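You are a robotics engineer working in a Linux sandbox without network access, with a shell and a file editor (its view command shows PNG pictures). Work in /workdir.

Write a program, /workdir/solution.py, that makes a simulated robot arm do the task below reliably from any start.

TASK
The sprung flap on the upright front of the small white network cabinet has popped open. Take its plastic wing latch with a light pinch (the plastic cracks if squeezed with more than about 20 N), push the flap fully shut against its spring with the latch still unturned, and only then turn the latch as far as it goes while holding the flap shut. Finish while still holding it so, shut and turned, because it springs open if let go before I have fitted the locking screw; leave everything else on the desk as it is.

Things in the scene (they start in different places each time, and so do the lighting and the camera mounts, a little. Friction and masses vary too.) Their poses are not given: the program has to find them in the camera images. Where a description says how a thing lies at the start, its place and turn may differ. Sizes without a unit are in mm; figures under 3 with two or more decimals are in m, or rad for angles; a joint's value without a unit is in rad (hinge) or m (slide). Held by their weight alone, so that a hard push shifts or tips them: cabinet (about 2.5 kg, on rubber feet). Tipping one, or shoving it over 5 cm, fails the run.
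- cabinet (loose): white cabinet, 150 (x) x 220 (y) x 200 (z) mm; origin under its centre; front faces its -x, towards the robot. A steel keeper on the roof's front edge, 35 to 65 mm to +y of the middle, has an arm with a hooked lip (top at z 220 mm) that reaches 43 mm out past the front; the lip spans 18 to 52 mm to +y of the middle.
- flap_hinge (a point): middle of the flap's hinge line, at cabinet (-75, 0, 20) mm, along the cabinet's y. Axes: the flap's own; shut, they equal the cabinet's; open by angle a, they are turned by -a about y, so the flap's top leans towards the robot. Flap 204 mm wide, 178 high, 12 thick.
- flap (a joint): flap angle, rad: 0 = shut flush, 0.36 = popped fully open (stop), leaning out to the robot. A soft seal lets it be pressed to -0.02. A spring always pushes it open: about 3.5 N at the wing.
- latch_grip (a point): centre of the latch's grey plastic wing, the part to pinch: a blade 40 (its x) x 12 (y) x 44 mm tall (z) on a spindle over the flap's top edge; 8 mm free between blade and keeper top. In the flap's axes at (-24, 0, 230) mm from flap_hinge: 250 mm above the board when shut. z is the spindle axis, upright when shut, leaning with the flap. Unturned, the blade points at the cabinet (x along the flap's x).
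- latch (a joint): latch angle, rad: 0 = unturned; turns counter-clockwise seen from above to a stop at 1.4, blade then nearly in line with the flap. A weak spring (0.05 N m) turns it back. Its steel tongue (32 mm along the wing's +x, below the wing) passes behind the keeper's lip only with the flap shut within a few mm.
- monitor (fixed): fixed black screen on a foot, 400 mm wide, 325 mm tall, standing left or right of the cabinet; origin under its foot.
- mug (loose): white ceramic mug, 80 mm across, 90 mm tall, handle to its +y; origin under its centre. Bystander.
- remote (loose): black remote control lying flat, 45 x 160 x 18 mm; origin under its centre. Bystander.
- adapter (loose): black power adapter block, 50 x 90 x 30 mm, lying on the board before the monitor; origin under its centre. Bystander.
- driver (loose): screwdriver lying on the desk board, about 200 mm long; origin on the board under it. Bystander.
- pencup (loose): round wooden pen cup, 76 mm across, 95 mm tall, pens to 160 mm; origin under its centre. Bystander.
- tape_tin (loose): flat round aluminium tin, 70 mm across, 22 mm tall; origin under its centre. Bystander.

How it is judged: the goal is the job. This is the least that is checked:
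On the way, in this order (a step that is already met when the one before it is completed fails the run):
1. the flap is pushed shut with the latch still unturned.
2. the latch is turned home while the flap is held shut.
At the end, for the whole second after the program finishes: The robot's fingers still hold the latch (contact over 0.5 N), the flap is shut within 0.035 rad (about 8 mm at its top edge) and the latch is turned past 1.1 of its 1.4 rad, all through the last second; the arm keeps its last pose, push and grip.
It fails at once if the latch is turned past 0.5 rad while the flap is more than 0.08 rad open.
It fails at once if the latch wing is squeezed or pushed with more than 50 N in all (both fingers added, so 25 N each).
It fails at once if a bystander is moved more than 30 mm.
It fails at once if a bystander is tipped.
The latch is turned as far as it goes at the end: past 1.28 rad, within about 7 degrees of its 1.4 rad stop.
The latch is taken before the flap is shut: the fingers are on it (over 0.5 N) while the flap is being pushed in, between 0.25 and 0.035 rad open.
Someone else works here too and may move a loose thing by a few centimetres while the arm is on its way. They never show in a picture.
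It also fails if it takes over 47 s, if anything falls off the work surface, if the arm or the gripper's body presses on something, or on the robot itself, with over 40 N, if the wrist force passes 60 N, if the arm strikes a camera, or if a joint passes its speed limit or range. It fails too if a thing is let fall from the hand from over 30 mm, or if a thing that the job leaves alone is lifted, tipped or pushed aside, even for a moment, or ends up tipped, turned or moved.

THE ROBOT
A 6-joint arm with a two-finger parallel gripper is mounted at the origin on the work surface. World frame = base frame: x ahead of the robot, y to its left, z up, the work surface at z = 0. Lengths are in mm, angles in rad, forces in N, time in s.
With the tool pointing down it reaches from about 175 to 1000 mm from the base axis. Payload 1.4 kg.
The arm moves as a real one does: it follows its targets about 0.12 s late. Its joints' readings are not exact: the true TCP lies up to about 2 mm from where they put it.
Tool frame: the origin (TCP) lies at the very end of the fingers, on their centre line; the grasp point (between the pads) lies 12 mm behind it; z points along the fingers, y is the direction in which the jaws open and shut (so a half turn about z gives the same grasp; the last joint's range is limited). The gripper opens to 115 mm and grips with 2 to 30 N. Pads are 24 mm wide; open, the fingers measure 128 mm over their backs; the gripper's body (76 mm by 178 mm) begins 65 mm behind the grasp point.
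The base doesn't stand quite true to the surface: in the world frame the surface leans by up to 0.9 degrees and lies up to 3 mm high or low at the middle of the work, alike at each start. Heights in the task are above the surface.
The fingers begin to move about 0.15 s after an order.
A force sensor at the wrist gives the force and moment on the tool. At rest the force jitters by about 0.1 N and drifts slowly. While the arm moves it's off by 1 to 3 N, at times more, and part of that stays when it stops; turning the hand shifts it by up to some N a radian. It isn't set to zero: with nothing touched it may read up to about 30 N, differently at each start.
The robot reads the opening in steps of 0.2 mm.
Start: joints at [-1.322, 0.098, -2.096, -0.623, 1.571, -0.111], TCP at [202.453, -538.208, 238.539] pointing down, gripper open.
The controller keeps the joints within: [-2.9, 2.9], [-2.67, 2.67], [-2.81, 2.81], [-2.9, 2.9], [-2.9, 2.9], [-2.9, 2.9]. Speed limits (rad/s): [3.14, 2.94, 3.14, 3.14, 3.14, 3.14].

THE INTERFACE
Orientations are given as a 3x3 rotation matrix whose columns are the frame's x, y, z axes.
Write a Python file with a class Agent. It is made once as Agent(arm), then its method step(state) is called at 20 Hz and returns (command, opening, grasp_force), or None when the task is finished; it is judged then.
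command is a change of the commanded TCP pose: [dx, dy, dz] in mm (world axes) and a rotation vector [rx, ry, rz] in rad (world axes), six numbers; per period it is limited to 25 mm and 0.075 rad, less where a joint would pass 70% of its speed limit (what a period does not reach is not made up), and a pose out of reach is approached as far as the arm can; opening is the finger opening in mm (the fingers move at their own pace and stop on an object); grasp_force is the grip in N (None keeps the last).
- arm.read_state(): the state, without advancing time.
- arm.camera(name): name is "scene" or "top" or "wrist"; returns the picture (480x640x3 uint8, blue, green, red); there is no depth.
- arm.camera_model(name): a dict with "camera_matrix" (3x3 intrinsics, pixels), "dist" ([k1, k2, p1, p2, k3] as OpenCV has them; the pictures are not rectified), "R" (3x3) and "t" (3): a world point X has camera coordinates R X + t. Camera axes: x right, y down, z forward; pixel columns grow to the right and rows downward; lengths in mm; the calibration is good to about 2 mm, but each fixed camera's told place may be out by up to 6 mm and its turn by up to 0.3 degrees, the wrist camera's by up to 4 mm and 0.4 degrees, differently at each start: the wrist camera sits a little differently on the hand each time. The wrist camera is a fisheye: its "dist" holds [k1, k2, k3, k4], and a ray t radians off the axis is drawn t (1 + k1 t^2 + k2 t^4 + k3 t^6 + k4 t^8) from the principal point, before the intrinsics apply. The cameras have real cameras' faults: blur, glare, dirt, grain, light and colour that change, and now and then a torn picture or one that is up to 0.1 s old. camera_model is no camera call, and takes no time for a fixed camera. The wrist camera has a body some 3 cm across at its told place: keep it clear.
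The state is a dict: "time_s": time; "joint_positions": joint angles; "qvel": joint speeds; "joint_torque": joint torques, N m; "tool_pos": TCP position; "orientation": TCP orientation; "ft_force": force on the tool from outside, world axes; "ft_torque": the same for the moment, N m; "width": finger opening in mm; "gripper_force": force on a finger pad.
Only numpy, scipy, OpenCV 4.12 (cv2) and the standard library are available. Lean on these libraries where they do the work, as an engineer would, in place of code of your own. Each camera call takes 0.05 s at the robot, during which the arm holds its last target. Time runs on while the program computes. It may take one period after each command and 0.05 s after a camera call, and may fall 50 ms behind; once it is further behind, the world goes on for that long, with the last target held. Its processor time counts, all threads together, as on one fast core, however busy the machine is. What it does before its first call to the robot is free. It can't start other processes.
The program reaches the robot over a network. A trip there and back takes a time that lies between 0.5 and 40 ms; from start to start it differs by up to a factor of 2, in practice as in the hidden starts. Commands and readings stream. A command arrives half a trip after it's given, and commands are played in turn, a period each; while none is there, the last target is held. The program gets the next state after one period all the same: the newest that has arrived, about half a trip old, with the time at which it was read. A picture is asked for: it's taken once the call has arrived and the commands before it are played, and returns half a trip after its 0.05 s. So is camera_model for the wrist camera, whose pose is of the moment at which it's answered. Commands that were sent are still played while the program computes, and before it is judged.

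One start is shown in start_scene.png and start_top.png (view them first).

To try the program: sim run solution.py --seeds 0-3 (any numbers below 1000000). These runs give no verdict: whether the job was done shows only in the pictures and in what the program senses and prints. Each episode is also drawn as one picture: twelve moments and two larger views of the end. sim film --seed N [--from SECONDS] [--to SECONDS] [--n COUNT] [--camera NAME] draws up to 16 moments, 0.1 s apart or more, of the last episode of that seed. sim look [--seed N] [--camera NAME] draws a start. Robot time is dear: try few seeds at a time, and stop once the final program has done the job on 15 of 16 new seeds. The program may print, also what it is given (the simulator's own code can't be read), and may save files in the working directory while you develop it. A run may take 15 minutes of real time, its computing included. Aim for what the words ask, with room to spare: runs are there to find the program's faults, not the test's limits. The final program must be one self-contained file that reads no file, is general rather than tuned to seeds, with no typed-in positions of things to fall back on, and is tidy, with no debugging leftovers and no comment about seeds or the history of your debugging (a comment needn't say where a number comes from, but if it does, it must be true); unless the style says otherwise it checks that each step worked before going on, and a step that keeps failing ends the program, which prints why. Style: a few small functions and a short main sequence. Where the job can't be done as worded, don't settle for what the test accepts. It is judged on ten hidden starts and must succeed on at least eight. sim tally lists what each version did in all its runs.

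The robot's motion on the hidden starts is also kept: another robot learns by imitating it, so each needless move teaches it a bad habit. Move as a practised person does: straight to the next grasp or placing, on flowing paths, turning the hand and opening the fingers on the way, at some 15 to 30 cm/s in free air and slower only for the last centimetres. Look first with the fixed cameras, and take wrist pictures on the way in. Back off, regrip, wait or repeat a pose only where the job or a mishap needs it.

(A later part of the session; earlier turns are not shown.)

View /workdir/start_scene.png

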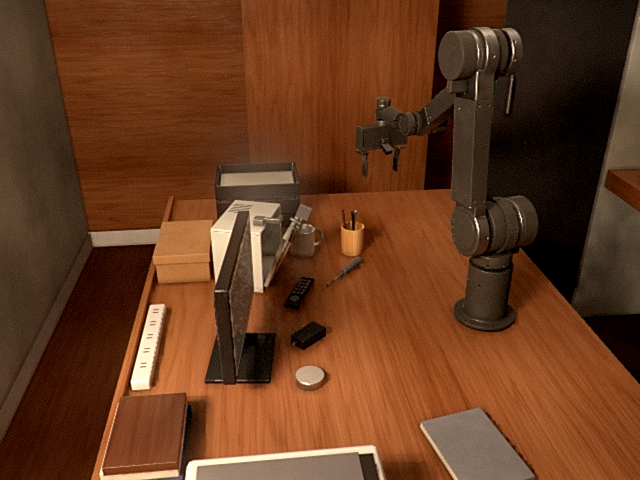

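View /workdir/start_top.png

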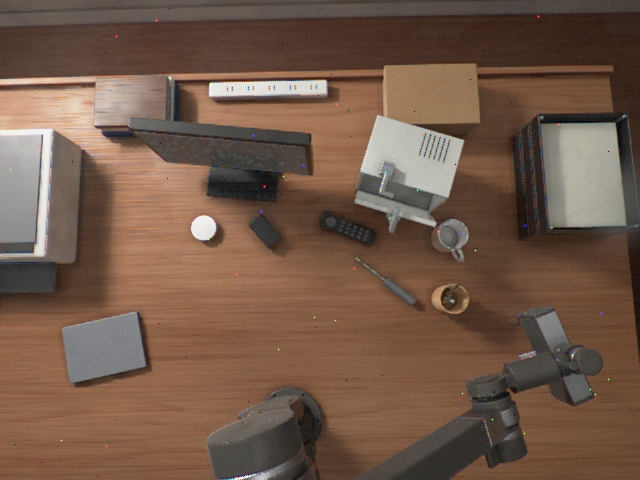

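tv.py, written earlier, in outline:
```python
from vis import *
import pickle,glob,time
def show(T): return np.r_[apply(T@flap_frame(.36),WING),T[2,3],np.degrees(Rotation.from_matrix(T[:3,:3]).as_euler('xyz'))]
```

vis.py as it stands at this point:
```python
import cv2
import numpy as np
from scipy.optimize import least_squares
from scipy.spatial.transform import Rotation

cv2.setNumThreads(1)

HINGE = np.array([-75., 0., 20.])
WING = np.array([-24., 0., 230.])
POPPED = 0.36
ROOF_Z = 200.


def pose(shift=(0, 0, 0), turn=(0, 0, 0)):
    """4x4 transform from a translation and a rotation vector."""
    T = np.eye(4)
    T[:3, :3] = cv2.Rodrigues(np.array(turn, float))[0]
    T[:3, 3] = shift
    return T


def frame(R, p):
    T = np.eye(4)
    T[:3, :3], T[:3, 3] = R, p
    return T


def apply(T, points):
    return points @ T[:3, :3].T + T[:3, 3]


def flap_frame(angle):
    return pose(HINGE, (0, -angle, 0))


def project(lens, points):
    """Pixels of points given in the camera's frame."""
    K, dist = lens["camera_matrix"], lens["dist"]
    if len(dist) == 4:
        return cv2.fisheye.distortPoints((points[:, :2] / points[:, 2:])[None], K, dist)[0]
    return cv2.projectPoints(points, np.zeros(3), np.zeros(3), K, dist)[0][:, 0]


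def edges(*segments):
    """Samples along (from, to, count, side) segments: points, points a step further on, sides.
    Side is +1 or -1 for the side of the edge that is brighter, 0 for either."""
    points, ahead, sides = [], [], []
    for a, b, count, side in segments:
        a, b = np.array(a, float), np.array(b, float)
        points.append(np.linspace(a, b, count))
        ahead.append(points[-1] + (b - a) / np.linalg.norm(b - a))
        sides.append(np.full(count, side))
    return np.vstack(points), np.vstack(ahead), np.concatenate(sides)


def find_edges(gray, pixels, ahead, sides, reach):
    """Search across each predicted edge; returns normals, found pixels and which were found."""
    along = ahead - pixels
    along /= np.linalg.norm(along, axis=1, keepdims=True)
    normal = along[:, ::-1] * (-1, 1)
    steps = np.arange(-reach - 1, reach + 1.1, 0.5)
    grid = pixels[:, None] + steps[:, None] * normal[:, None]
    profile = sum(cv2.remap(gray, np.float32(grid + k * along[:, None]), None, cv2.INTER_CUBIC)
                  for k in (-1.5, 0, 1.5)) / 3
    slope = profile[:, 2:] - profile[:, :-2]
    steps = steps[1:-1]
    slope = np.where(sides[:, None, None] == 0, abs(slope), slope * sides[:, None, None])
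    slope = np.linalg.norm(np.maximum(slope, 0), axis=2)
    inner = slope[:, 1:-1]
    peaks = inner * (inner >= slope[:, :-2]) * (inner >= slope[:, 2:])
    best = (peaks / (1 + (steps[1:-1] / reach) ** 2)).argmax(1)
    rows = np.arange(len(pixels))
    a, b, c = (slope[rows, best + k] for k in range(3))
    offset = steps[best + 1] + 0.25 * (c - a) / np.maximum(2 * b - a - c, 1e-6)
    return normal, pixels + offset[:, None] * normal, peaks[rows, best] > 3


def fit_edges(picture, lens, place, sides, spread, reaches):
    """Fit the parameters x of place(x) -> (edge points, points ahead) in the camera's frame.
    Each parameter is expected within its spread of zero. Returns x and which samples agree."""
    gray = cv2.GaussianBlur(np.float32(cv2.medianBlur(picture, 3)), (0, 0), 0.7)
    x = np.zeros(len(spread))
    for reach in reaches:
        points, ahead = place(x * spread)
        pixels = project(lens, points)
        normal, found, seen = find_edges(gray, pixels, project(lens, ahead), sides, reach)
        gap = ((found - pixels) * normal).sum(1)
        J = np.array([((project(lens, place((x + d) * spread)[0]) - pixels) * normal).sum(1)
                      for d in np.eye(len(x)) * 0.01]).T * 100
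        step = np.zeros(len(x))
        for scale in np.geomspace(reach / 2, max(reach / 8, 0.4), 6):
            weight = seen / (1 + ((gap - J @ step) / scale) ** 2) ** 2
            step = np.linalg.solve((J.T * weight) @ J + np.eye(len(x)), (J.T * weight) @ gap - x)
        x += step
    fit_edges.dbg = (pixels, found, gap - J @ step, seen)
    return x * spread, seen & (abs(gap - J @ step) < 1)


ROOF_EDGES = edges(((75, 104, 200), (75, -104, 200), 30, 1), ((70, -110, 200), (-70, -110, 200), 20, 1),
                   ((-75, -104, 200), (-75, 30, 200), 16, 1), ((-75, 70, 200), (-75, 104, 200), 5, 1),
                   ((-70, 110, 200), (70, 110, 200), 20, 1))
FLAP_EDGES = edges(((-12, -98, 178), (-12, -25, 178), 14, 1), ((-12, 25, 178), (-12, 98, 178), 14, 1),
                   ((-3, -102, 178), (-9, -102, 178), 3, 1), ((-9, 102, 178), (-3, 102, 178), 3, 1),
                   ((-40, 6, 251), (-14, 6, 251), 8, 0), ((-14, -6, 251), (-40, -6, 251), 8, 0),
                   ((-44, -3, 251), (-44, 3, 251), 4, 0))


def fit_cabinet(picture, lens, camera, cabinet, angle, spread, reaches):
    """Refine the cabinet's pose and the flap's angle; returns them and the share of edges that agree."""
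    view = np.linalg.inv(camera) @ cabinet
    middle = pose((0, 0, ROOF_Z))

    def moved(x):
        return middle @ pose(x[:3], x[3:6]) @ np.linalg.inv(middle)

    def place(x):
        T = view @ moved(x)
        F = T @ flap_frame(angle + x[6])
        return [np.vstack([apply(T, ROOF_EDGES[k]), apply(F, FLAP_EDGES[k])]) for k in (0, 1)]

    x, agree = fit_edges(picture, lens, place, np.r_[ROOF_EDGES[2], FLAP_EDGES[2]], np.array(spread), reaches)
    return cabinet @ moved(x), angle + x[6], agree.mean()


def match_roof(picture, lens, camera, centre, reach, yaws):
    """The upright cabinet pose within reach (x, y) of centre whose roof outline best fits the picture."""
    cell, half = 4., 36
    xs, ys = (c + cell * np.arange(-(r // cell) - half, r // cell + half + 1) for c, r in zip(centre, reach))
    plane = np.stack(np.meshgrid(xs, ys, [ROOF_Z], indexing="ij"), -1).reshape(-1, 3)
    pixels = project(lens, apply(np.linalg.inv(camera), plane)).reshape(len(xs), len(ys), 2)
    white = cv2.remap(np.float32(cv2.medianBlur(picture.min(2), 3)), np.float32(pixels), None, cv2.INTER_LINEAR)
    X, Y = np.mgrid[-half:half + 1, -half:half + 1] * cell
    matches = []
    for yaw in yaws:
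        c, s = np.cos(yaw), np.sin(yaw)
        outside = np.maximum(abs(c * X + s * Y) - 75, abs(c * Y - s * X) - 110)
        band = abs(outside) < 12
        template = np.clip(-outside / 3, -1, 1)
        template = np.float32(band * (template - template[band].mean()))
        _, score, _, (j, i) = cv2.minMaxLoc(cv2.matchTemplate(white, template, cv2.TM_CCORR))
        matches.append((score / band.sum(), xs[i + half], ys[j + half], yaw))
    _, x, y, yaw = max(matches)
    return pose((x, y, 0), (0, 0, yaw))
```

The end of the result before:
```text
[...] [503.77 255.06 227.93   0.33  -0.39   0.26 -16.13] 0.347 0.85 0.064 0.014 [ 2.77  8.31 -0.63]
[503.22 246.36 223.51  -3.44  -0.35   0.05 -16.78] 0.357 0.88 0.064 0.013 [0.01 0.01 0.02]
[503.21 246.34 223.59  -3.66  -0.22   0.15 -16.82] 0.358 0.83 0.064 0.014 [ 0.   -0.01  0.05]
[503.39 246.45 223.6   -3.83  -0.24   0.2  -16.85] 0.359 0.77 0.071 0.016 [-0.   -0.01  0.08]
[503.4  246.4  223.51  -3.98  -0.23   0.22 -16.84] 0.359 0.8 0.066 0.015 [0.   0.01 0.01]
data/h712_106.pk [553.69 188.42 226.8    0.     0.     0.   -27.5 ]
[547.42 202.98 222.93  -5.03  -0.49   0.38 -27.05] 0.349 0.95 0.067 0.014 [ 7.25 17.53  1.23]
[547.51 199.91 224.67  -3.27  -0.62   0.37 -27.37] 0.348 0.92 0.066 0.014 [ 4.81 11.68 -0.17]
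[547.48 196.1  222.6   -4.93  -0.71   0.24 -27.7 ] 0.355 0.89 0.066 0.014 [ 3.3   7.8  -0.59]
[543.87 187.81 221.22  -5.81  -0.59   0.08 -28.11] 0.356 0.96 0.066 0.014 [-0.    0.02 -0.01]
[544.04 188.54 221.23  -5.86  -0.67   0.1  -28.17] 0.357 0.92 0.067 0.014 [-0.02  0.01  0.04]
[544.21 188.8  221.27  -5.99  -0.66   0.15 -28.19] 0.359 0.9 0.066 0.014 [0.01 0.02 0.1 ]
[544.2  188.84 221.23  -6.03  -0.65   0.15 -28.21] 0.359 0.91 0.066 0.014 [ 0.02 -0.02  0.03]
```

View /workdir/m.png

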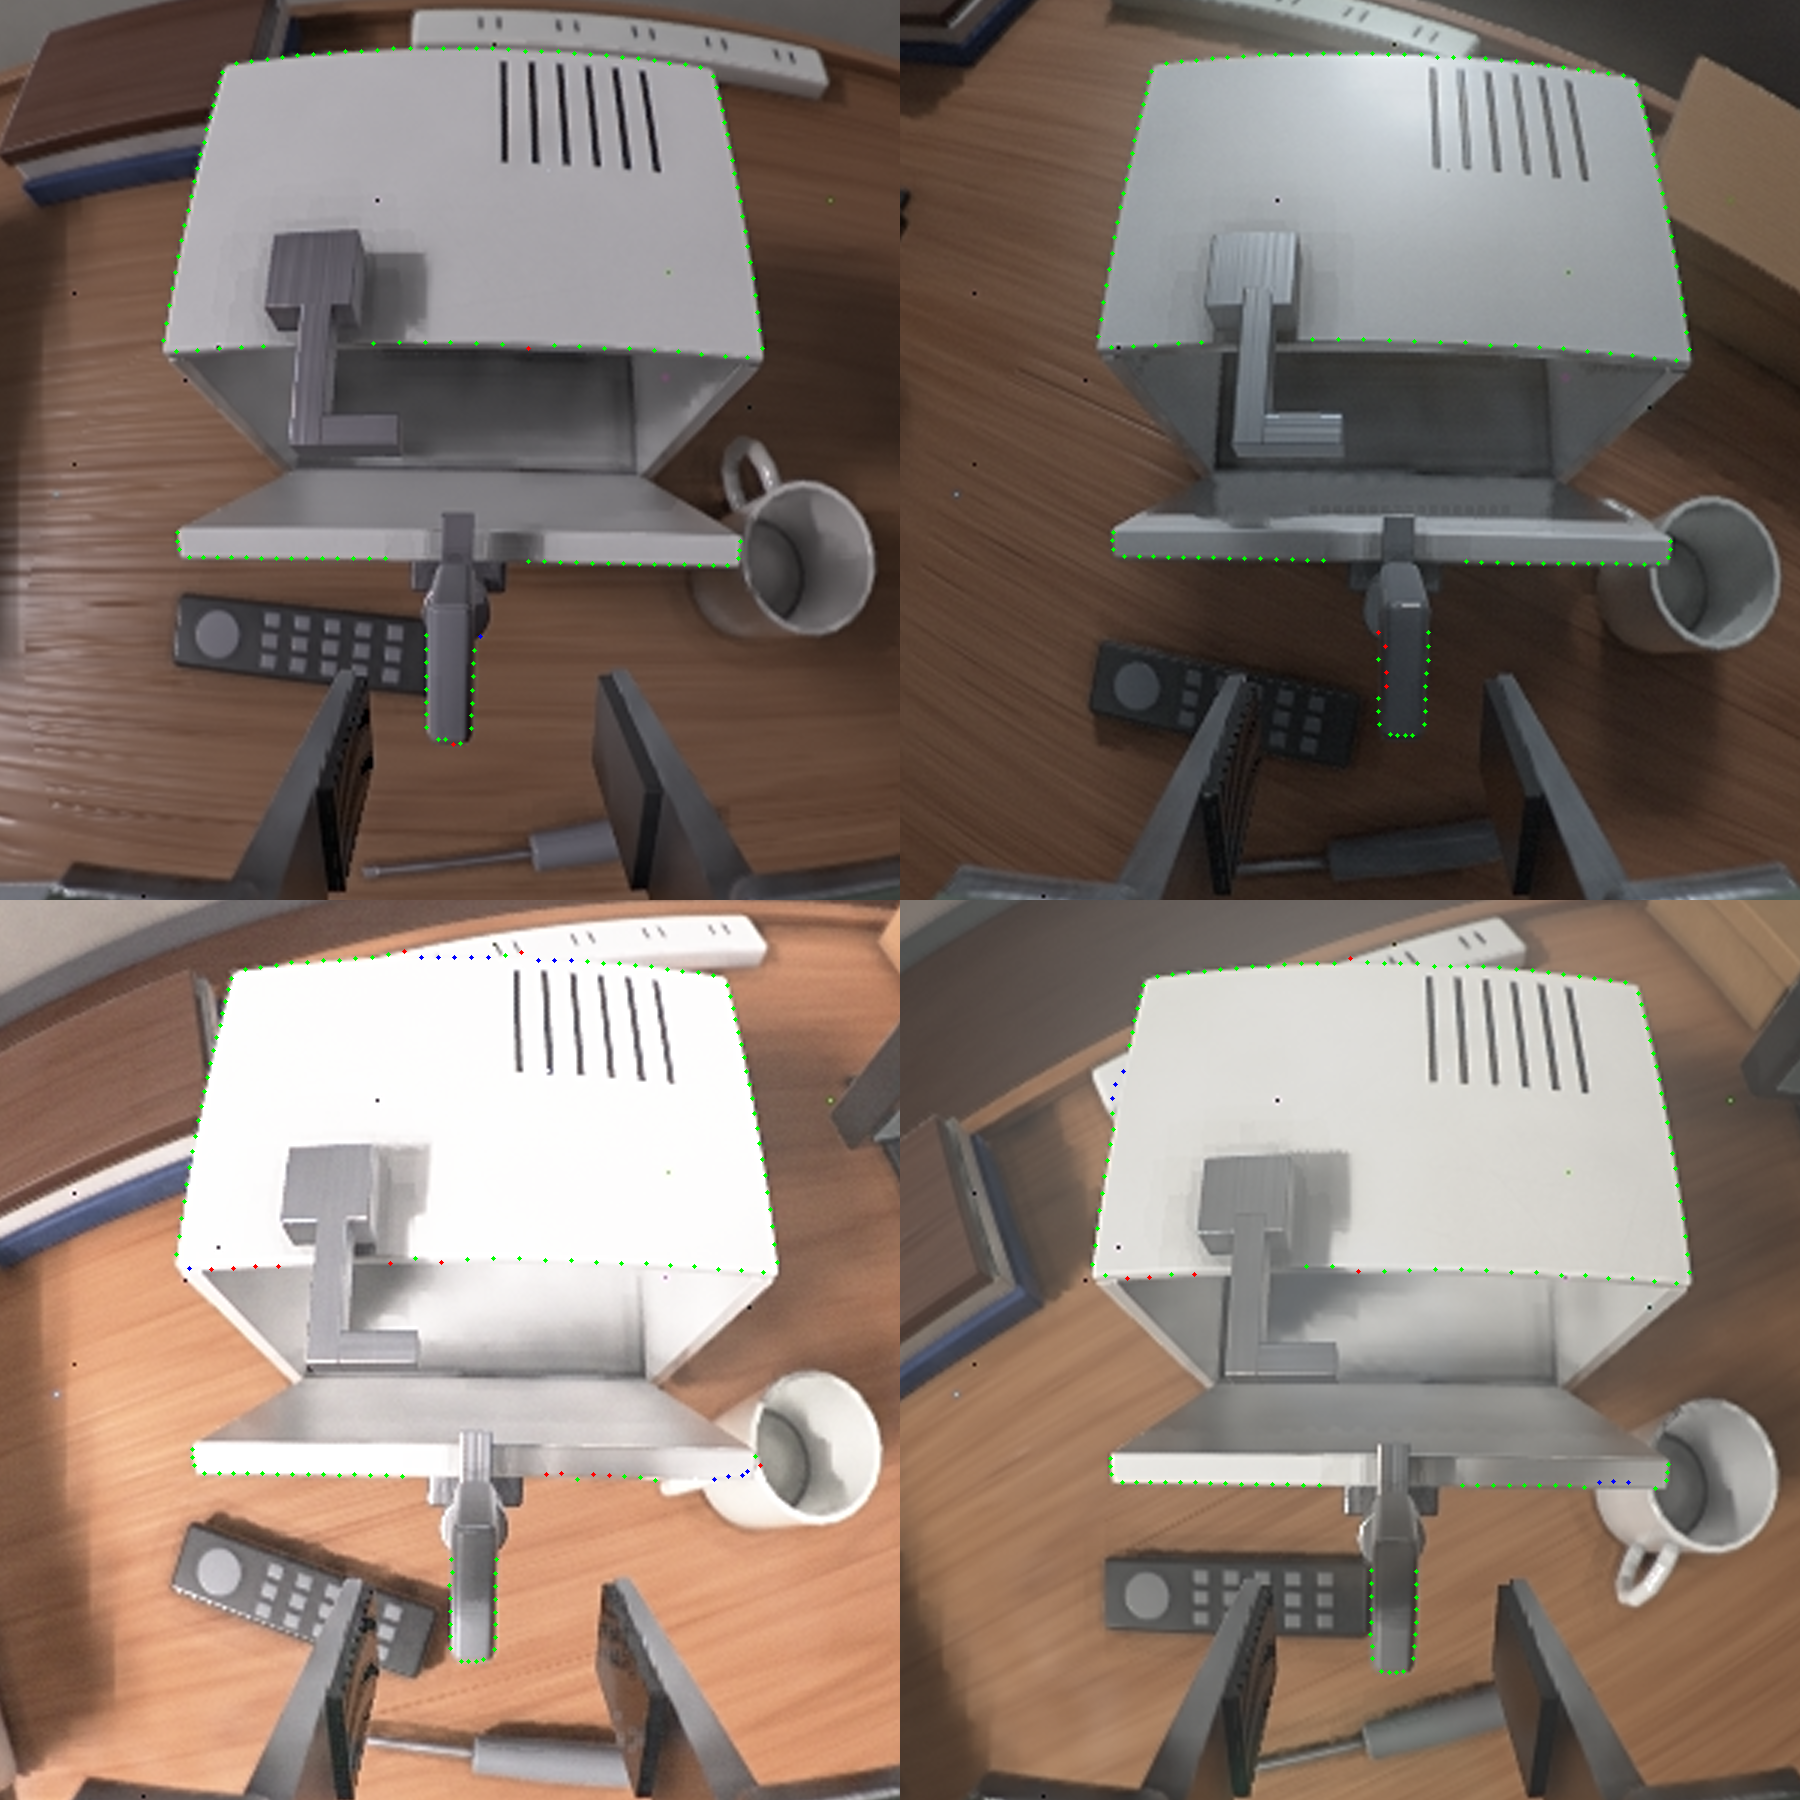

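```bash
cd /workdir; cat > hand2.py <<'E'
from vis import *
from tv import draw
import pickle,glob
np.set_printoptions(precision=2,suppress=True,linewidth=200)
def hand_edges(width,g):
    segs=[]
    for s in (1,-1):
        y=s*width/2
        segs+=[((9,y,g[0]),(-9,y,g[0]),8,0),((-11,y,-4),(-11,y,-45),12,0),((12,y+s*g[1],-8),(12,y+s*g[2],-70),14,0),
           ((-9,y+s*g[3],-48),(9,y+s*g[3],-48),8,0),((-12,y+s*g[4],-52),(-12,y+s*g[4],-62),5,0)]
    segs+=[((g[5],-32,g[6]),(g[5],32,g[6]),20,0)]
    return edges(*segs)
data=[]
for f in sorted(glob.glob('data/g*')):
    d=pickle.load(open(f,'rb'));m=d['wrist_m'];st=d['st']
    data.append([(d['wrist'][0],m,frame(m['R'],m['t'])@frame(st['orientation'],st['tool_pos']),st['width'])])
for f in sorted(glob.glob('data/h*')):
    d=pickle.load(open(f,'rb'));M=data[0][0][2]
    data.append([(d['pics'][k][0],m,M,d['pics'][k][3]['width']) for k in (0,2,4,6,7)])
g=np.array([-1.5,4.7,9,3,2.6,14,-90.]);sp=np.array([2.5,2.5,2.5,.004,.004,.004])
def mv(M,x): return pose((0,0,0),x[3:])@M@pose(x[:3])
def fit(im,m,M,w,g):
    P,A,S=hand_edges(w,g)
    return fit_edges(im,m,lambda x:(apply(mv(M,x),P),apply(mv(M,x),A)),S,sp,(12,6,3,2))
if __name__=='__main__':
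  for it in range(3):
    obs=[];X=[]
    for i,ds in enumerate(data):
        for im,m,M,w in ds:
            x,ok=fit(im,m,M,w,g);P,A,S=hand_edges(w,g);t=project(m,apply(mv(M,x),A))-project(m,apply(mv(M,x),P));t/=np.linalg.norm(t,axis=1)[:,None]
            obs.append((i,M,w,fit_edges.dbg[1],t[:,::-1]*(1,-1),fit_edges.dbg[3]))
            if it==2: print(i,round(w),x[:3],np.degrees(x[3:]),ok.mean().round(2))
        X.append(x)
    def res(v):
        g=v[:7];X=v[7:].reshape(-1,6)
        r=[((project(m,apply(mv(M,X[i]),hand_edges(w,g)[0]))-f)*n).sum(1)*s for i,M,w,f,n,s in obs]
        r=np.concatenate(r);return np.r_[r/np.sqrt(1+(r/.5)**2),(X/sp).ravel()*.5]
    v=least_squares(res,np.r_[g,np.ravel(X)],x_scale=np.r_[np.ones(7),np.tile(sp,len(X))],max_nfev=8).x;g=v[:7];print(g,v[7:].reshape(-1,6)[:14].mean(0)*[1,1,1,57,57,57])
  out=[]
  for ds in data[:2]+data[11:]+[data[-1][-1:]]:
    im,m,M,w=ds[0];fit(im,m,M,w,g);out.append(draw(im)[820:1220,480:1440])
  cv2.imwrite('m.png',np.vstack([np.hstack(out[i:i+2]) for i in range(0,10,2)]))
E
export OPENBLAS_NUM_THREADS=1; time python3 hand2.py
```

View /workdir/m.png

```text
[ -0.53   6.26   9.21   2.71   3.07  18.87 -93.8 ] [-0.66 -0.12 -1.15  0.01 -0.15  0.05]
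[ -0.53   6.24   9.18   2.69   3.07  20.36 -95.26] [-0.66 -0.13 -1.16  0.01 -0.15  0.05]
0 115 [-1.57 -2.93 -1.33] [-0.02 -0.15 -0.03] 1.0
1 115 [-2.35 -2.61  1.02] [-0.   -0.2  -0.06] 1.0
2 115 [ 1.33 -0.75 -3.22] [-0.05 -0.09  0.01] 0.96
3 115 [-3.12  0.4   0.42] [-0.03  0.08  0.16] 0.97
4 115 [-0.41  1.22 -2.85] [0.08 0.05 0.07] 0.99
5 115 [-2.17  0.95 -1.93] [ 0.   -0.18 -0.16] 0.99
6 115 [ 0.76 -0.25  2.38] [-0.   -0.13 -0.1 ] 0.99
7 115 [ 0.22 -0.25 -2.41] [-0.01 -0.12 -0.05] 1.0
8 115 [-2.98 -0.14 -0.29] [-0.03  0.04  0.16] 0.93
9 115 [2.58 0.31 1.02] [0.02 0.   0.09] 0.94
10 115 [-0.07  0.65 -3.55] [-0.04 -0.08 -0.1 ] 0.98
11 115 [ 0.08 -1.46 -1.57] [-0.07 -0.11 -0.07] 0.99
12 115 [-0.95 -1.92 -1.63] [-0.03 -0.    0.19] 1.0
13 115 [-0.38  0.96 -2.02] [0.09 0.01 0.02] 1.0
14 115 [ 0.22 -0.26 -2.4 ] [-0.01 -0.12 -0.05] 1.0
14 115 [ 0.42 -0.3  -2.06] [-0.1  -0.09 -0.05] 0.99
14 115 [ 0.49 -0.35 -1.98] [-0.14 -0.1  -0.08] 1.0
14 115 [ 0.41 -0.29 -2.14] [-0.09 -0.12 -0.08] 1.0
14 50 [ 0.37 -0.3  -2.14] [-0.03 -0.08 -0.03] 0.96
15 115 [-1.57 -2.91 -1.34] [-0.02 -0.16 -0.03] 1.0
15 115 [-1.22 -3.08 -0.98] [-0.16 -0.11 -0.05] 1.0
15 115 [-1.24 -3.06 -0.96] [-0.16 -0.14 -0.11] 0.96
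15 115 [-1.31 -3.04 -1.05] [-0.12 -0.13 -0.07] 0.96
15 50 [-1.29 -3.06 -1.19] [-0.02 -0.11 -0.  ] 0.84
16 115 [-2.15  0.99 -1.97] [-0.   -0.18 -0.15] 0.98
16 115 [-2.01  0.89 -1.65] [-0.09 -0.14 -0.16] 0.98
16 115 [-2.02  0.89 -1.62] [-0.11 -0.15 -0.17] 0.99
16 115 [-2.05  0.94 -1.77] [-0.07 -0.16 -0.16] 1.0
16 50 [-2.06  0.86 -1.79] [-0.03 -0.09 -0.09] 0.93
17 115 [-2.98 -0.15 -0.28] [-0.02  0.04  0.15] 0.93
17 115 [-2.79 -0.15  0.01] [-0.12  0.05  0.16] 0.99
17 115 [-2.83 -0.18  0.04] [-0.12  0.05  0.15] 0.98
17 115 [-2.87 -0.15 -0.08] [-0.08  0.04  0.16] 1.0
17 50 [-2.85 -0.21 -0.16] [-0.04  0.05  0.07] 0.95
[ -0.53   6.24   9.18   2.69   3.07  20.97 -95.86] [-0.66 -0.12 -1.15  0.01 -0.15  0.05]

real	0m53.846s
user	0m47.900s
sys	0m5.903s
```

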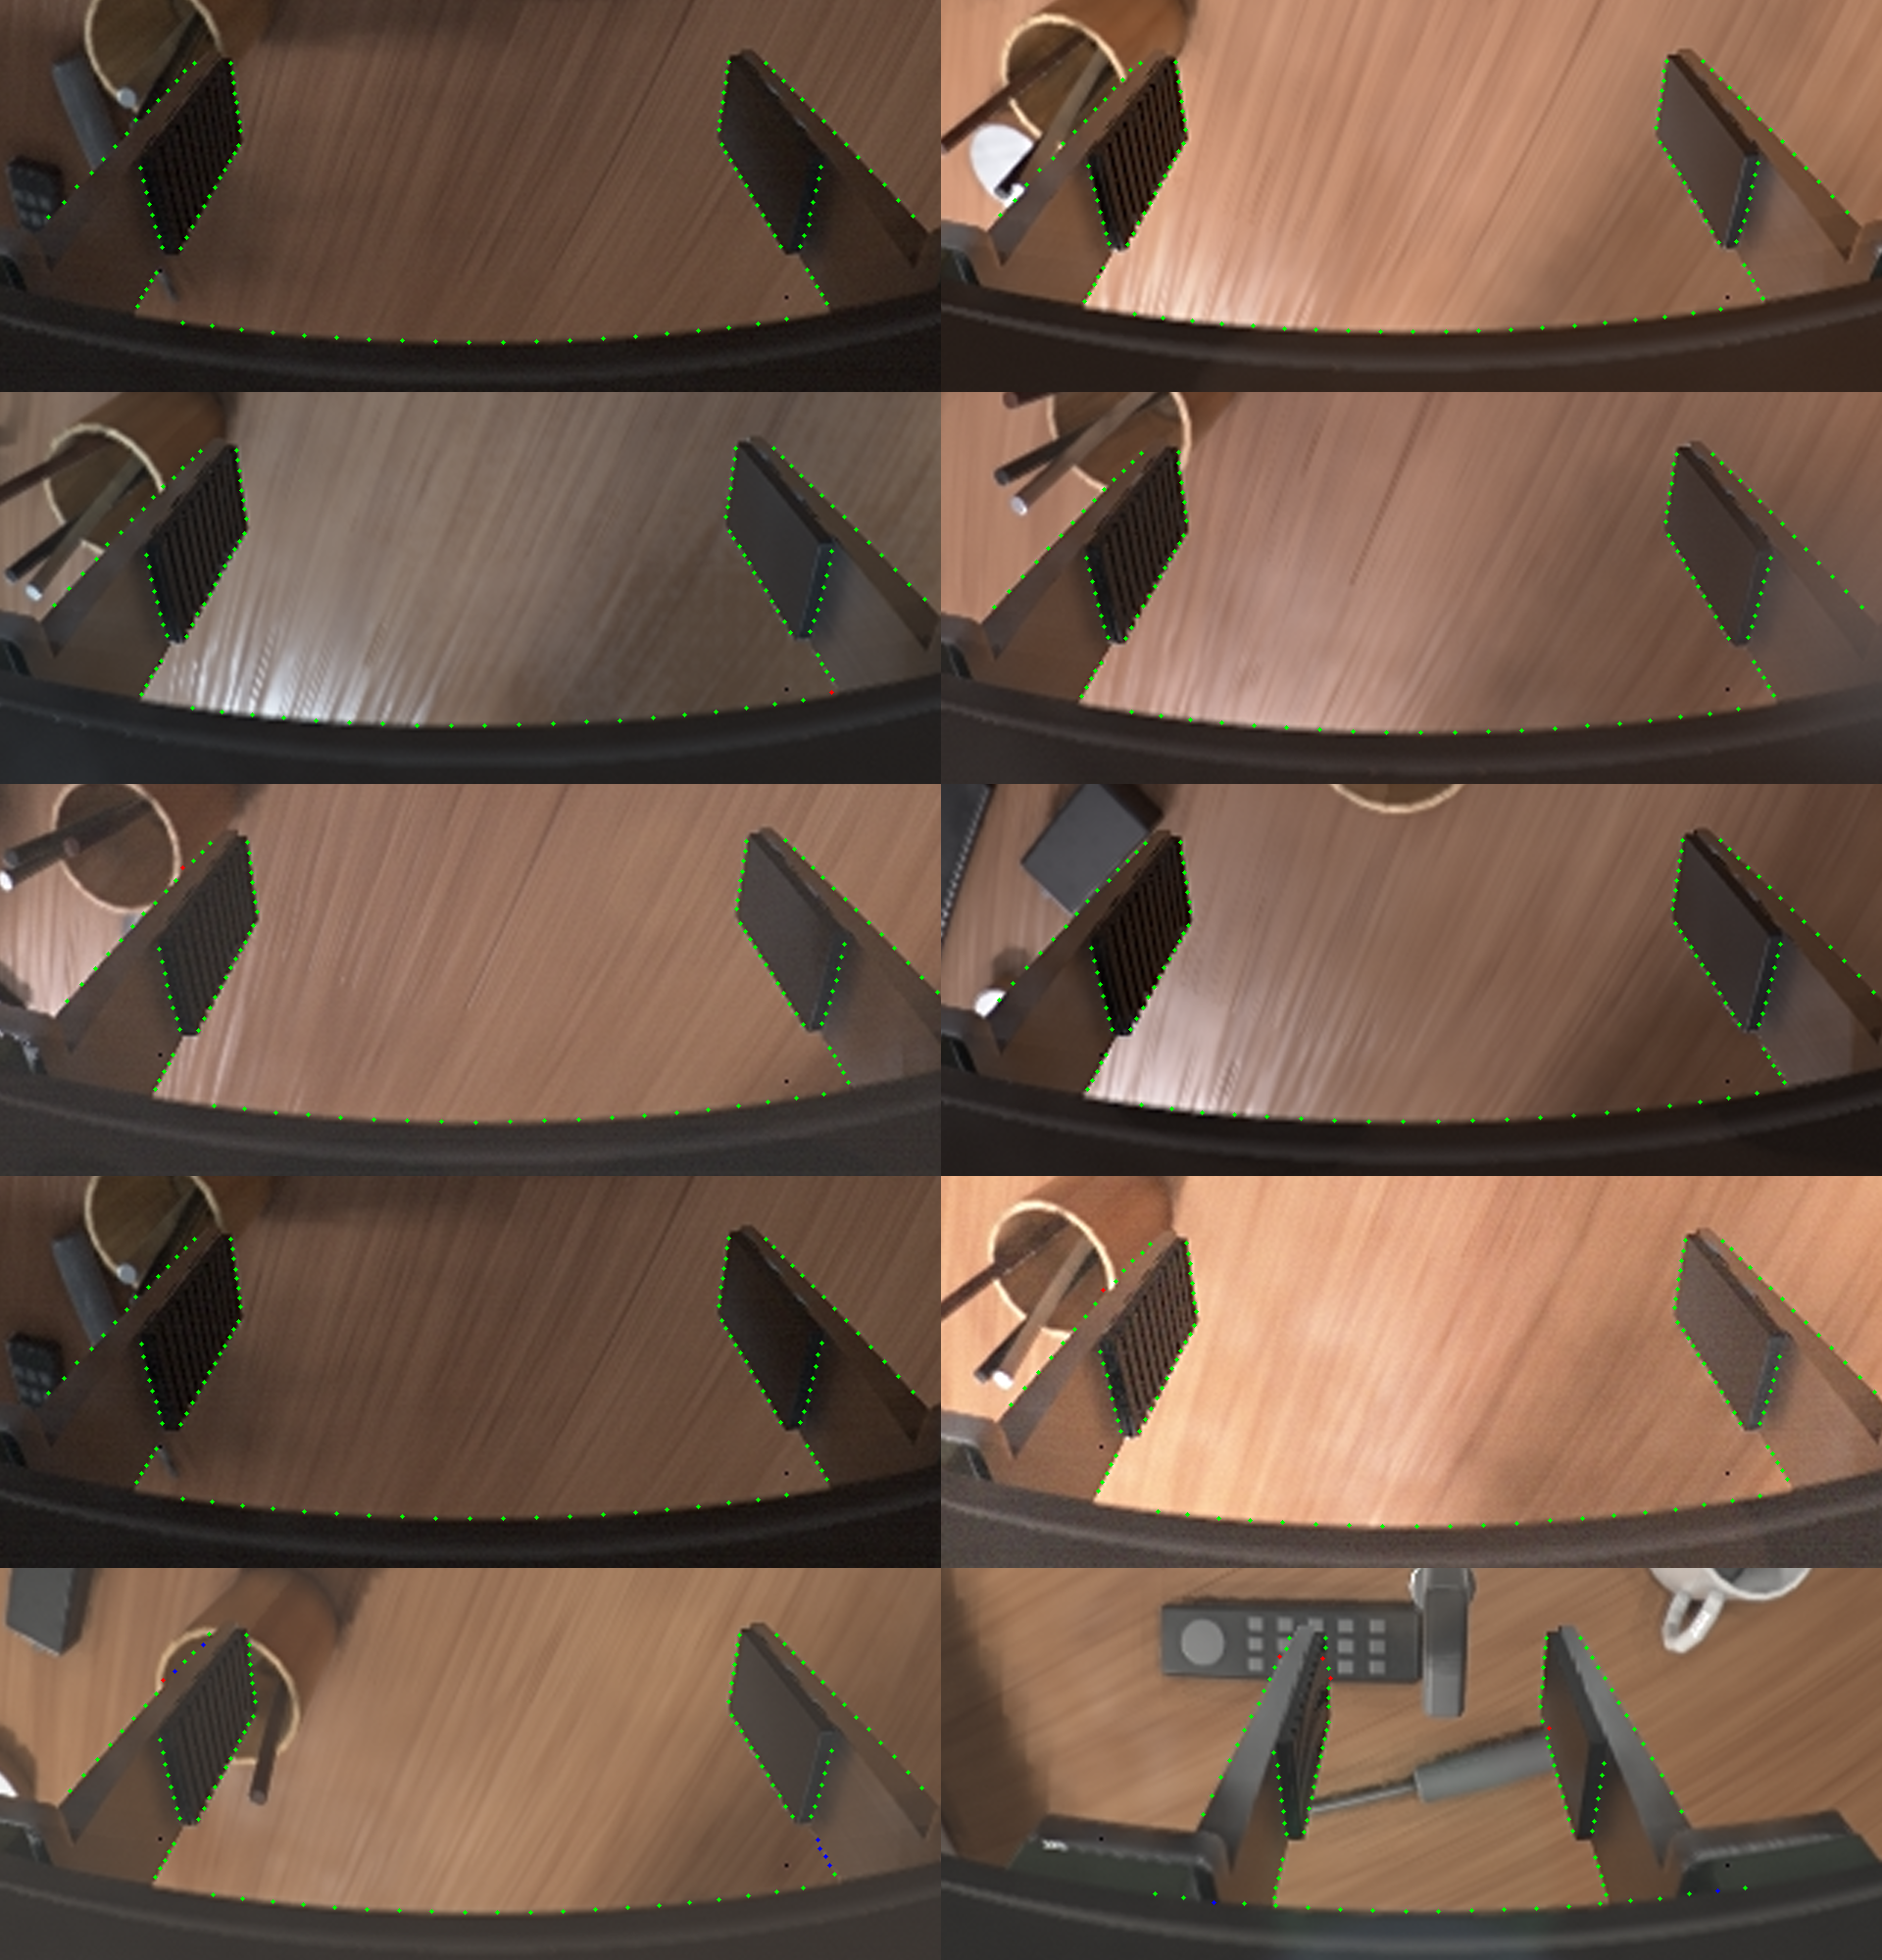

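```bash
cd /workdir; cat > solution.py <<'E'
"""Pinch the cabinet's wing latch, push the flap shut, turn the latch home and keep holding it.

Poses are 4x4 transforms, lengths in mm. The task's steps are generators that yield one command a period.
"""
import cv2
import numpy as np
from scipy.spatial.transform import Rotation

cv2.setNumThreads(1)

PERIOD = 0.05
TRIES = 3

ROOF_Z = 200.
HINGE = np.array([-75., 0., 20.])   # in the cabinet's frame
WING = np.array([-24., 0., 230.])   # in the flap's frame
WING_WIDTH = 12.
POPPED = 0.36                       # flap angle at its open stop
PRESSED = -0.008                    # flap angle to hold: a little way into the soft seal
LATCH_STOP = 1.4

GRIP = 10.                          # N
DEPTH = 8.                          # fingertips below the wing's centre
HOVER = 120.                        # height above the grasp at which the descent begins
CLEAR = 50.                         # height above the grasp at which the fingers still clear the wing
OPENING = 50.
SPEED = 270.                        # mm/s in free air
FORCE_LIMIT = 25.                   # N at the wrist, beyond the reading at rest


class Failure(Exception):
    pass


# ---------------------------------------------------------------- geometry

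def frame(R, p):
    T = np.eye(4)
    T[:3, :3], T[:3, 3] = R, p
    return T


def pose(shift=(0, 0, 0), turn=(0, 0, 0)):
    return frame(cv2.Rodrigues(np.array(turn, float))[0], shift)


def apply(T, points):
    return points @ T[:3, :3].T + T[:3, 3]


def difference(A, B):
    """Shift and rotation vector, in world axes, that lead from pose A to pose B."""
    return np.r_[B[:3, 3] - A[:3, 3], Rotation.from_matrix(B[:3, :3] @ A[:3, :3].T).as_rotvec()]


def distance(A, B):
    return np.linalg.norm(B[:3, 3] - A[:3, 3])


def blend(A, B, share):
    d = difference(A, B) * share
    return frame(pose(turn=d[3:])[:3, :3] @ A[:3, :3], A[:3, 3] + d[:3])


def ease(u, ramp=0.5):
    """Progress from 0 to 1 that speeds up over the first `ramp` of the time and slows over the last."""
    u = np.clip(u, 0, 1)
    if u > 0.5:
        return 1 - ease(1 - u, ramp)
    t = min(u, ramp)
    return (u - t / 2 - ramp / (2 * np.pi) * np.sin(np.pi * t / ramp)) / (1 - ramp)


def sweep(start, end, seconds):
    """One value a period on a smooth move from start to end."""
    count = max(round(seconds / PERIOD), 1)
    return [start + (end - start) * ease(k / count, 0.35) for k in range(1, count + 1)]


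def flap_frame(angle):
    return pose(HINGE, (0, -angle, 0))


def hand_pose(cabinet, flap=POPPED, latch=0., height=0.):
    """The tool on the latch's spindle, jaws across the wing, camera on the cabinet's side."""
    wing = cabinet @ flap_frame(flap) @ pose(WING + (0, 0, height - DEPTH), (0, 0, latch))
    return wing @ np.diag([1., -1., -1., 1.])


# ---------------------------------------------------------------- vision

def edges(*segments):
    """Sample (from, to, count, side) segments; returns points, points a step further on, and sides.

    Side 1 means brighter on the left as seen by the camera, 0 means brighter on either side.
    """
    points, ahead, sides = [], [], []
    for a, b, count, side in segments:
        a, b = np.array(a, float), np.array(b, float)
        points.append(np.linspace(a, b, count))
        ahead.append(points[-1] + (b - a) / np.linalg.norm(b - a))
        sides.append(np.full(count, side))
    return np.vstack(points), np.vstack(ahead), np.concatenate(sides)


ROOF_EDGES = edges(
    ((75, -104, 200), (75, 104, 200), 30, 1), ((70, 110, 200), (-70, 110, 200), 20, 1),
    ((-75, 104, 200), (-75, 70, 200), 5, 1), ((-75, 30, 200), (-75, -104, 200), 16, 1),
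    ((-70, -110, 200), (70, -110, 200), 20, 1))
FLAP_EDGES = edges(
    ((-12, 98, 178), (-12, 25, 178), 14, 1), ((-12, -25, 178), (-12, -98, 178), 14, 1),
    ((-3, 102, 178), (-9, 102, 178), 3, 1), ((-9, -102, 178), (-3, -102, 178), 3, 1),
    ((-14, 6, 251), (-40, 6, 251), 8, 0), ((-40, -6, 251), (-14, -6, 251), 8, 0),
    ((-44, 3, 251), (-44, -3, 251), 4, 0))


def hand_edges(opening):
    """Edges of the gripper's body, pads and fingers in the tool frame, as measured in wrist pictures."""
    finger = [((9, 0, -0.5), (-9, 0, -0.5), 8), ((-11, 0, -4), (-11, 0, -45), 12),
              ((-9, 2.7, -48), (9, 2.7, -48), 8), ((12, 6.2, -8), (12, 9.2, -70), 14),
              ((-12, 3.1, -52), (-12, 3.1, -62), 5)]
    jaw = np.array([0, opening / 2, 0])
    fingers = [((a + jaw) * (1, s, 1), (b + jaw) * (1, s, 1), n, 0) for a, b, n in finger for s in (1, -1)]
    return edges(((21, -32, -95.9), (21, 32, -95.9), 20, 0), *fingers)


def project(lens, points):
    """Pixels of points given in the camera's frame."""
    K, dist = lens["camera_matrix"], lens["dist"]
    if len(dist) == 4:
        return cv2.fisheye.distortPoints((points[:, :2] / points[:, 2:])[None], K, dist)[0]
    return cv2.projectPoints(points, np.zeros(3), np.zeros(3), K, dist)[0][:, 0]


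def find_edges(image, pixels, ahead, sides, reach):
    """Search across each predicted edge sample; returns its normal, the edge's offset, and if one was seen."""
    along = ahead - pixels
    along /= np.linalg.norm(along, axis=1, keepdims=True)
    normal = along[:, ::-1] * (1, -1)
    steps = np.arange(-reach - 1, reach + 1.1, 0.5)
    grid = pixels[:, None] + steps[:, None] * normal[:, None]
    profile = np.mean([cv2.remap(image, np.float32(grid + k * along[:, None]), None, cv2.INTER_CUBIC)
                       for k in (-1.5, 0, 1.5)], axis=0)
    slope = profile[:, 2:] - profile[:, :-2]
    slope = np.linalg.norm(np.where(sides[:, None, None], np.maximum(slope, 0), slope), axis=2)
    inner, steps = slope[:, 1:-1], steps[2:-2]
    peaks = inner * (inner >= slope[:, :-2]) * (inner >= slope[:, 2:])
    best = (peaks / (1 + (steps / reach) ** 2)).argmax(1)
    rows = np.arange(len(pixels))
    a, b, c = (slope[rows, best + k] for k in range(3))
    seen = peaks[rows, best] > 3
    return normal, seen * (steps[best] + 0.25 * (c - a) / np.maximum(2 * b - a - c, 1e-6)), seen


def fit_edges(picture, lens, place, sides, spread, reaches):
    """Robustly fit the parameters of place(x) -> (points, points ahead) in the camera's frame.

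    Each parameter is expected within its spread of zero. Returns x and the share of samples that agree.
    """
    image = cv2.GaussianBlur(np.float32(cv2.medianBlur(picture, 3)), (0, 0), 0.7)
    x, unit = np.zeros(len(spread)), np.eye(len(spread))
    for reach in reaches:
        pixels, ahead = (project(lens, points) for points in place(x * spread))
        normal, gap, seen = find_edges(image, pixels, ahead, sides, reach)
        J = np.array([((project(lens, place((x + 0.01 * d) * spread)[0]) - pixels) * normal).sum(1) / 0.01
                      for d in unit]).T
        step = np.zeros(len(x))
        for scale in np.geomspace(reach / 2, max(reach / 8, 0.4), 6):
            weighted = J.T * seen / (1 + ((gap - J @ step) / scale) ** 2) ** 2
            step = np.linalg.solve(weighted @ J + unit, weighted @ gap - x)
        x += step
    return x * spread, np.mean(seen & (abs(gap - J @ step) < 1))


def fit_mount(picture, lens, mount, opening):
    """Correct the wrist camera's pose on the hand from where it sees the fingers."""
    points, ahead, sides = hand_edges(opening)

    def view(x):
        return pose(turn=x[3:]) @ np.linalg.inv(mount) @ pose(x[:3])

    x, support = fit_edges(picture, lens, lambda x: (apply(view(x), points), apply(view(x), ahead)),
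                           sides, (2.5, 2.5, 2.5, 0.004, 0.004, 0.004), (14, 8, 4, 2))
    return np.linalg.inv(view(x)), support


def fit_cabinet(picture, lens, camera, cabinet, flap):
    """Refine the cabinet's pose and the flap's angle; returns them and the share of edges that agree."""
    world = np.linalg.inv(camera)

    def moved(x):
        return cabinet @ pose(x[:3] + (0, 0, ROOF_Z), x[3:6]) @ pose((0, 0, -ROOF_Z))

    def place(x):
        body = world @ moved(x)
        door = body @ flap_frame(flap + x[6])
        return [np.vstack([apply(body, ROOF_EDGES[k]), apply(door, FLAP_EDGES[k])]) for k in (0, 1)]

    x, support = fit_edges(picture, lens, place, np.r_[ROOF_EDGES[2], FLAP_EDGES[2]],
                           (10, 10, 4, 0.008, 0.008, 0.05, 0.01), (10, 5, 3, 2))
    return moved(x), flap + x[6], support


def match_roof(picture, lens, camera, centre, reach, yaws):
    """The upright cabinet pose within reach (x, y) of centre whose white roof best fits the picture."""
    cell, half = 6., 24
    xs, ys = (c + cell * np.arange(-(r // cell) - half, r // cell + half + 1) for c, r in zip(centre, reach))
    plane = np.stack(np.meshgrid(xs, ys, [ROOF_Z], indexing="ij"), -1).reshape(-1, 3)
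    pixels = project(lens, apply(np.linalg.inv(camera), plane)).reshape(len(xs), len(ys), 2)
    white = cv2.medianBlur(cv2.extractChannel(picture, 0), 3)   # blue sets white apart from wood
    white = cv2.remap(np.float32(white), np.float32(pixels), None, cv2.INTER_LINEAR)
    X, Y = np.mgrid[-half:half + 1, -half:half + 1] * cell
    matches = []
    for yaw in yaws:
        c, s = np.cos(yaw), np.sin(yaw)
        outside = np.maximum(abs(c * X + s * Y) - 75, abs(c * Y - s * X) - 110)
        band = abs(outside) < 14
        template = np.clip(-outside / 4, -1, 1)
        template = np.float32(band * (template - template[band].mean()) / band.sum())
        _, score, _, (j, i) = cv2.minMaxLoc(cv2.matchTemplate(white, template, cv2.TM_CCORR))
        matches.append((score, xs[i + half], ys[j + half], yaw))
    _, x, y, yaw = max(matches)
    return pose((x, y, 0), (0, 0, yaw))


def camera_pose(model):
    return np.linalg.inv(frame(model["R"], model["t"]))


# ---------------------------------------------------------------- the robot

class Agent:
    def __init__(self, arm):
        self.arm = arm
        self.state = arm.read_state()
        self.target = self.tool()
        self.rest_force = self.state["ft_force"]
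        self.opening = self.state["width"]
        self.lens = arm.camera_model("wrist")
        self.mount = np.linalg.inv(self.tool()) @ camera_pose(self.lens)
        self.cabinet = None
        self.script = self.main()

    def step(self, state):
        self.state = state
        try:
            if np.linalg.norm(self.force()) > FORCE_LIMIT:
                raise Failure("the hand met an unexpected force")
            target = next(self.script, None)
        except Failure as why:
            print("Stopped:", why)
            return None
        if target is None:
            return None
        command, self.target = difference(self.target, target), target
        return command, self.opening, GRIP

    def main(self):
        self.calibrate_wrist_camera()
        self.find_cabinet()
        yield from self.approach()
        yield from self.pinch()
        yield from self.shut()
        yield from self.turn()
        print("Holding the flap shut with the latch turned home.")

    def tool(self):
        return frame(self.state["orientation"], self.state["tool_pos"])

    def force(self):
        return self.state["ft_force"] - self.rest_force

    def hold(self, seconds):
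        for _ in range(round(seconds / PERIOD)):
            yield self.target

    def glide(self, goal, seconds):
        start = self.target
        for share in sweep(0, 1, seconds):
            yield blend(start, goal, share)

    def calibrate_wrist_camera(self):
        for _ in range(TRIES):
            mount, support = fit_mount(self.arm.camera("wrist"), self.lens, self.mount, self.state["width"])
            if support > 0.7:
                self.mount = mount
                return
        raise Failure("the wrist camera does not see the fingers clearly")

    def find_cabinet(self):
        lens = self.arm.camera_model("top")
        camera = camera_pose(lens)
        for _ in range(TRIES):
            picture = self.arm.camera("top")
            rough = match_roof(picture, lens, camera, (630, 0), (220, 500), np.arange(-0.84, 0.85, 0.07))
            self.cabinet, _, support = fit_cabinet(picture, lens, camera, rough, POPPED)
            if support > 0.65:
                return
        raise Failure("the cabinet is not to be seen from above")

    def look(self, tool):
        """Update the open cabinet's pose from a wrist picture, searching around if it has been moved."""
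        view = self.arm.camera("wrist"), self.lens, tool @ self.mount
        cabinet, _, support = fit_cabinet(*view, self.cabinet, POPPED)
        if support < 0.75:
            yaw = np.arctan2(self.cabinet[1, 0], self.cabinet[0, 0])
            rough = match_roof(*view, self.cabinet[:2, 3], (72, 72), yaw + np.arange(-0.32, 0.33, 0.08))
            cabinet, _, support = fit_cabinet(*view, rough, POPPED)
        if support > 0.65:
            self.cabinet = cabinet
        return support > 0.65

    def approach(self):
        """One flowing move over to the spindle and down it, steered by wrist pictures on the way in."""
        start, aim = self.target, self.cabinet
        way = difference(start, hand_pose(aim, height=HOVER))
        length = np.linalg.norm(way[:3])
        transit = max(length / SPEED, np.linalg.norm(way[3:]) / 1.1) + 0.6
        descent, overlap = 1.6, 0.6
        looks, misses, clock, height = [HOVER - 25, CLEAR + 10], 0, 0., HOVER
        self.opening = OPENING
        while height > 0:
            if looks and height < looks[0]:
                if self.look(self.tool()):
                    looks.pop(0)
                elif (misses := misses + 1) > 2 * TRIES:
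                    raise Failure("the wrist camera does not find the cabinet")
            aim = blend(aim, self.cabinet, 0.25)
            if height > CLEAR or not looks and distance(hand_pose(aim), hand_pose(self.cabinet)) < 10:
                clock += PERIOD
            height = HOVER * (1 - ease((clock - transit + overlap) / descent, 0.4))
            share = ease(clock / transit, 0.6 / transit)
            arch = pose((0, 0, 0.2 * length * share * (1 - share)))
            yield arch @ blend(start, hand_pose(aim, height=HOVER), share) @ pose((0, 0, HOVER - height))

    def pinch(self):
        """Centre the jaws on the wing by a picture taken at rest, and close them."""
        for _ in range(TRIES + 1):
            yield from self.hold(0.2)
            if not self.look(self.target):
                continue
            grasp = hand_pose(self.cabinet)
            error = distance(self.target, grasp)
            if error > 6:
                yield from self.glide(grasp, 0.3 + error / 100)
                continue
            self.rest_force = self.state["ft_force"]
            self.opening = 0.
            yield from self.glide(grasp, 0.2)
            for _ in range(20):
                yield self.target
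                if self.state["gripper_force"] > 0.7 * GRIP and self.has_wing():
                    return
            self.opening = OPENING
            yield from self.hold(0.3)
        raise Failure("could not take hold of the wing")

    def has_wing(self):
        return abs(self.state["width"] - WING_WIDTH) < 2 and self.state["gripper_force"] > 0.3 * GRIP

    def shut(self):
        for flap in sweep(POPPED, 0.02, 1.3):
            yield hand_pose(self.cabinet, flap)
        yield from self.hold(0.4)
        for flap in np.arange(0.02, -0.0141, -0.001):
            yield hand_pose(self.cabinet, flap)
        yield from self.hold(0.4)
        for flap in sweep(-0.014, PRESSED, 0.3):
            yield hand_pose(self.cabinet, flap)
        yield from self.hold(0.4)
        c, a, q = fit_cabinet(self.arm.camera("wrist"), self.lens, self.target @ self.mount, self.cabinet, PRESSED)
        print(difference(self.cabinet, c), a, q)

    def turn(self):
        for latch in sweep(0, 1.34, 1.6):
            yield hand_pose(self.cabinet, PRESSED, latch)
        yield from self.hold(0.4)
        for latch in np.arange(1.34, 1.45, 0.005):
            yield hand_pose(self.cabinet, PRESSED, latch)
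        yield from self.hold(0.5)
E
cat > devtail.py <<'E'

import pickle,os,time
np.set_printoptions(precision=3,suppress=True,linewidth=200)
_fc,_fm,_A=fit_cabinet,fit_mount,Agent
EV=[]
def fit_cabinet(*a):
    r=_fc(*a);EV.append((a,r));print('fit',apply(r[0]@flap_frame(POPPED),WING).round(1),np.degrees(Rotation.from_matrix(r[0][:3,:3]).as_euler('xyz')).round(2),'flap %.3f sup %.2f t %.2f'%(r[1],r[2],NOW[0]));return r
def fit_mount(*a):
    r=_fm(*a);print('mount',difference(a[2],r[0])[:3].round(1),round(r[1],2));return r
NOW=[0]
class Agent(_A):
    log=[]
    def step(s,st):
        NOW[0]=st['time_s']
        r=_A.step(s,st);g=s.script.gi_yieldfrom
        s.log.append((st,s.target,g.__name__ if g else '',s.cabinet,s.rest_force))
        if r is None:
            pics={n:s.arm.camera(n) for n in ('wrist','scene','top')}
            name='/workdir/runs/r%d_%d.pk'%tuple(EV[0][1][0][:2,3]);print(name)
            pickle.dump(dict(log=s.log,ev=EV,pics=pics,mount=s.mount,lens=s.lens,topm=s.arm.camera_model('top')),open(name,'wb'))
        return r
E
cat > plot.py <<'E'
import pickle,sys,numpy as np
from solution import *
np.set_printoptions(precision=2,suppress=True,linewidth=200)
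d=pickle.load(open(sys.argv[1],'rb'));L=d['log'];k=int(sys.argv[2]) if len(sys.argv)>2 else 1
i0=[i for i,l in enumerate(L) if l[2]=='pinch'][0];M0=L[i0+4][0]['ft_torque']
def ang(T,c):
    X=np.linalg.inv(c)@T;p=X[:3,3]-HINGE;a=np.arctan2(-p[0],p[2])-np.arctan2(24,230-DEPTH);F=np.linalg.inv(flap_frame(a))@X
    return a,np.arctan2(F[1,0],F[0,0]),F[1,3],F[2,3]-230+DEPTH
for st,T,n,c,f0 in L[i0::k]:
    R=c[:3,:3].T;a=ang(T,c);b=ang(frame(st['orientation'],st['tool_pos']),c)
    print('%.2f %-5s cmd %.3f %.3f act %.3f %.3f %.2f %.2f'%(st['time_s'],n,*a[:2],*b),R@(st['ft_force']-f0),'%.3f'%(R@(st['ft_torque']-M0))[2],'%.1f %.1f'%(st['width'],st['gripper_force']))
E
mkdir -p runs; cat solution.py devtail.py > dev.py; sim run dev.py --seeds 0-1
```

```text
seed 0: ran (15.58 s, 0.27 s of it while the program computed)
  peaks (forces smoothed over 0.04 s; joint_speed as a share of its limit): {'wrist_N': 11.97, 'joint_speed': 0.41}
  printed:
    mount [ 2.1 -1.   1.9] 0.98
    fit [511.2 247.3 225.2] [ -0.24   0.04 -16.76] flap 0.355 sup 0.94 t 0.00
    fit [505.3 245.5 223.9] [ -0.46   0.21 -16.91] flap 0.356 sup 0.84 t 4.07
    fit [506.  245.9 222.9] [ -0.46   0.28 -16.96] flap 0.357 sup 0.81 t 4.38
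    fit [505.7 246.8 221.2] [ -0.4    0.46 -16.99] flap 0.359 sup 0.84 t 5.42
    fit [505.9 246.8 222.1] [ -0.76   0.49 -16.91] flap -0.010 sup 0.82 t 10.47
    [-0.26  -1.099  0.898 -0.006  0.002  0.002] -0.009704484714174986 0.8206896551724138
    Holding the flap shut with the latch turned home.
    /workdir/runs/r681_194.pk
seed 1: ran (11.58 s, 0.27 s of it while the program computed)
  peaks (forces smoothed over 0.04 s; joint_speed as a share of its limit): {'wrist_N': 25.19, 'joint_speed': 0.4}
  printed:
    mount [1.6 2.9 1.3] 1.0
    fit [ 482.9 -236.9  226.3] [ 0.04  0.02 24.7 ] flap 0.355 sup 0.94 t 0.00
    fit [ 488.4 -246.2  221.1] [ 0.11  0.83 24.32] flap 0.364 sup 0.97 t 2.42
    fit [ 489.7 -245.5  222.5] [ 0.11  1.45 24.36] flap 0.364 sup 1.00 t 2.77
    fit [ 490.1 -244.   222.4] [ 0.13  1.69 24.39] flap 0.366 sup 0.97 t 3.83
    fit [ 487.  -245.7  223.4] [ 0.11  1.61 24.43] flap -0.018 sup 0.80 t 8.88
    [-2.733 -1.571  1.257  0.    -0.001  0.001] -0.0176573287334187 0.8
    Stopped: the hand met an unexpected force
    /workdir/runs/r644_-162.pk
seed 0 drawn, picture: /workdir/pics/film_20_0.png
seed 1 drawn, picture: /workdir/pics/film_20_1.png
2 run
```

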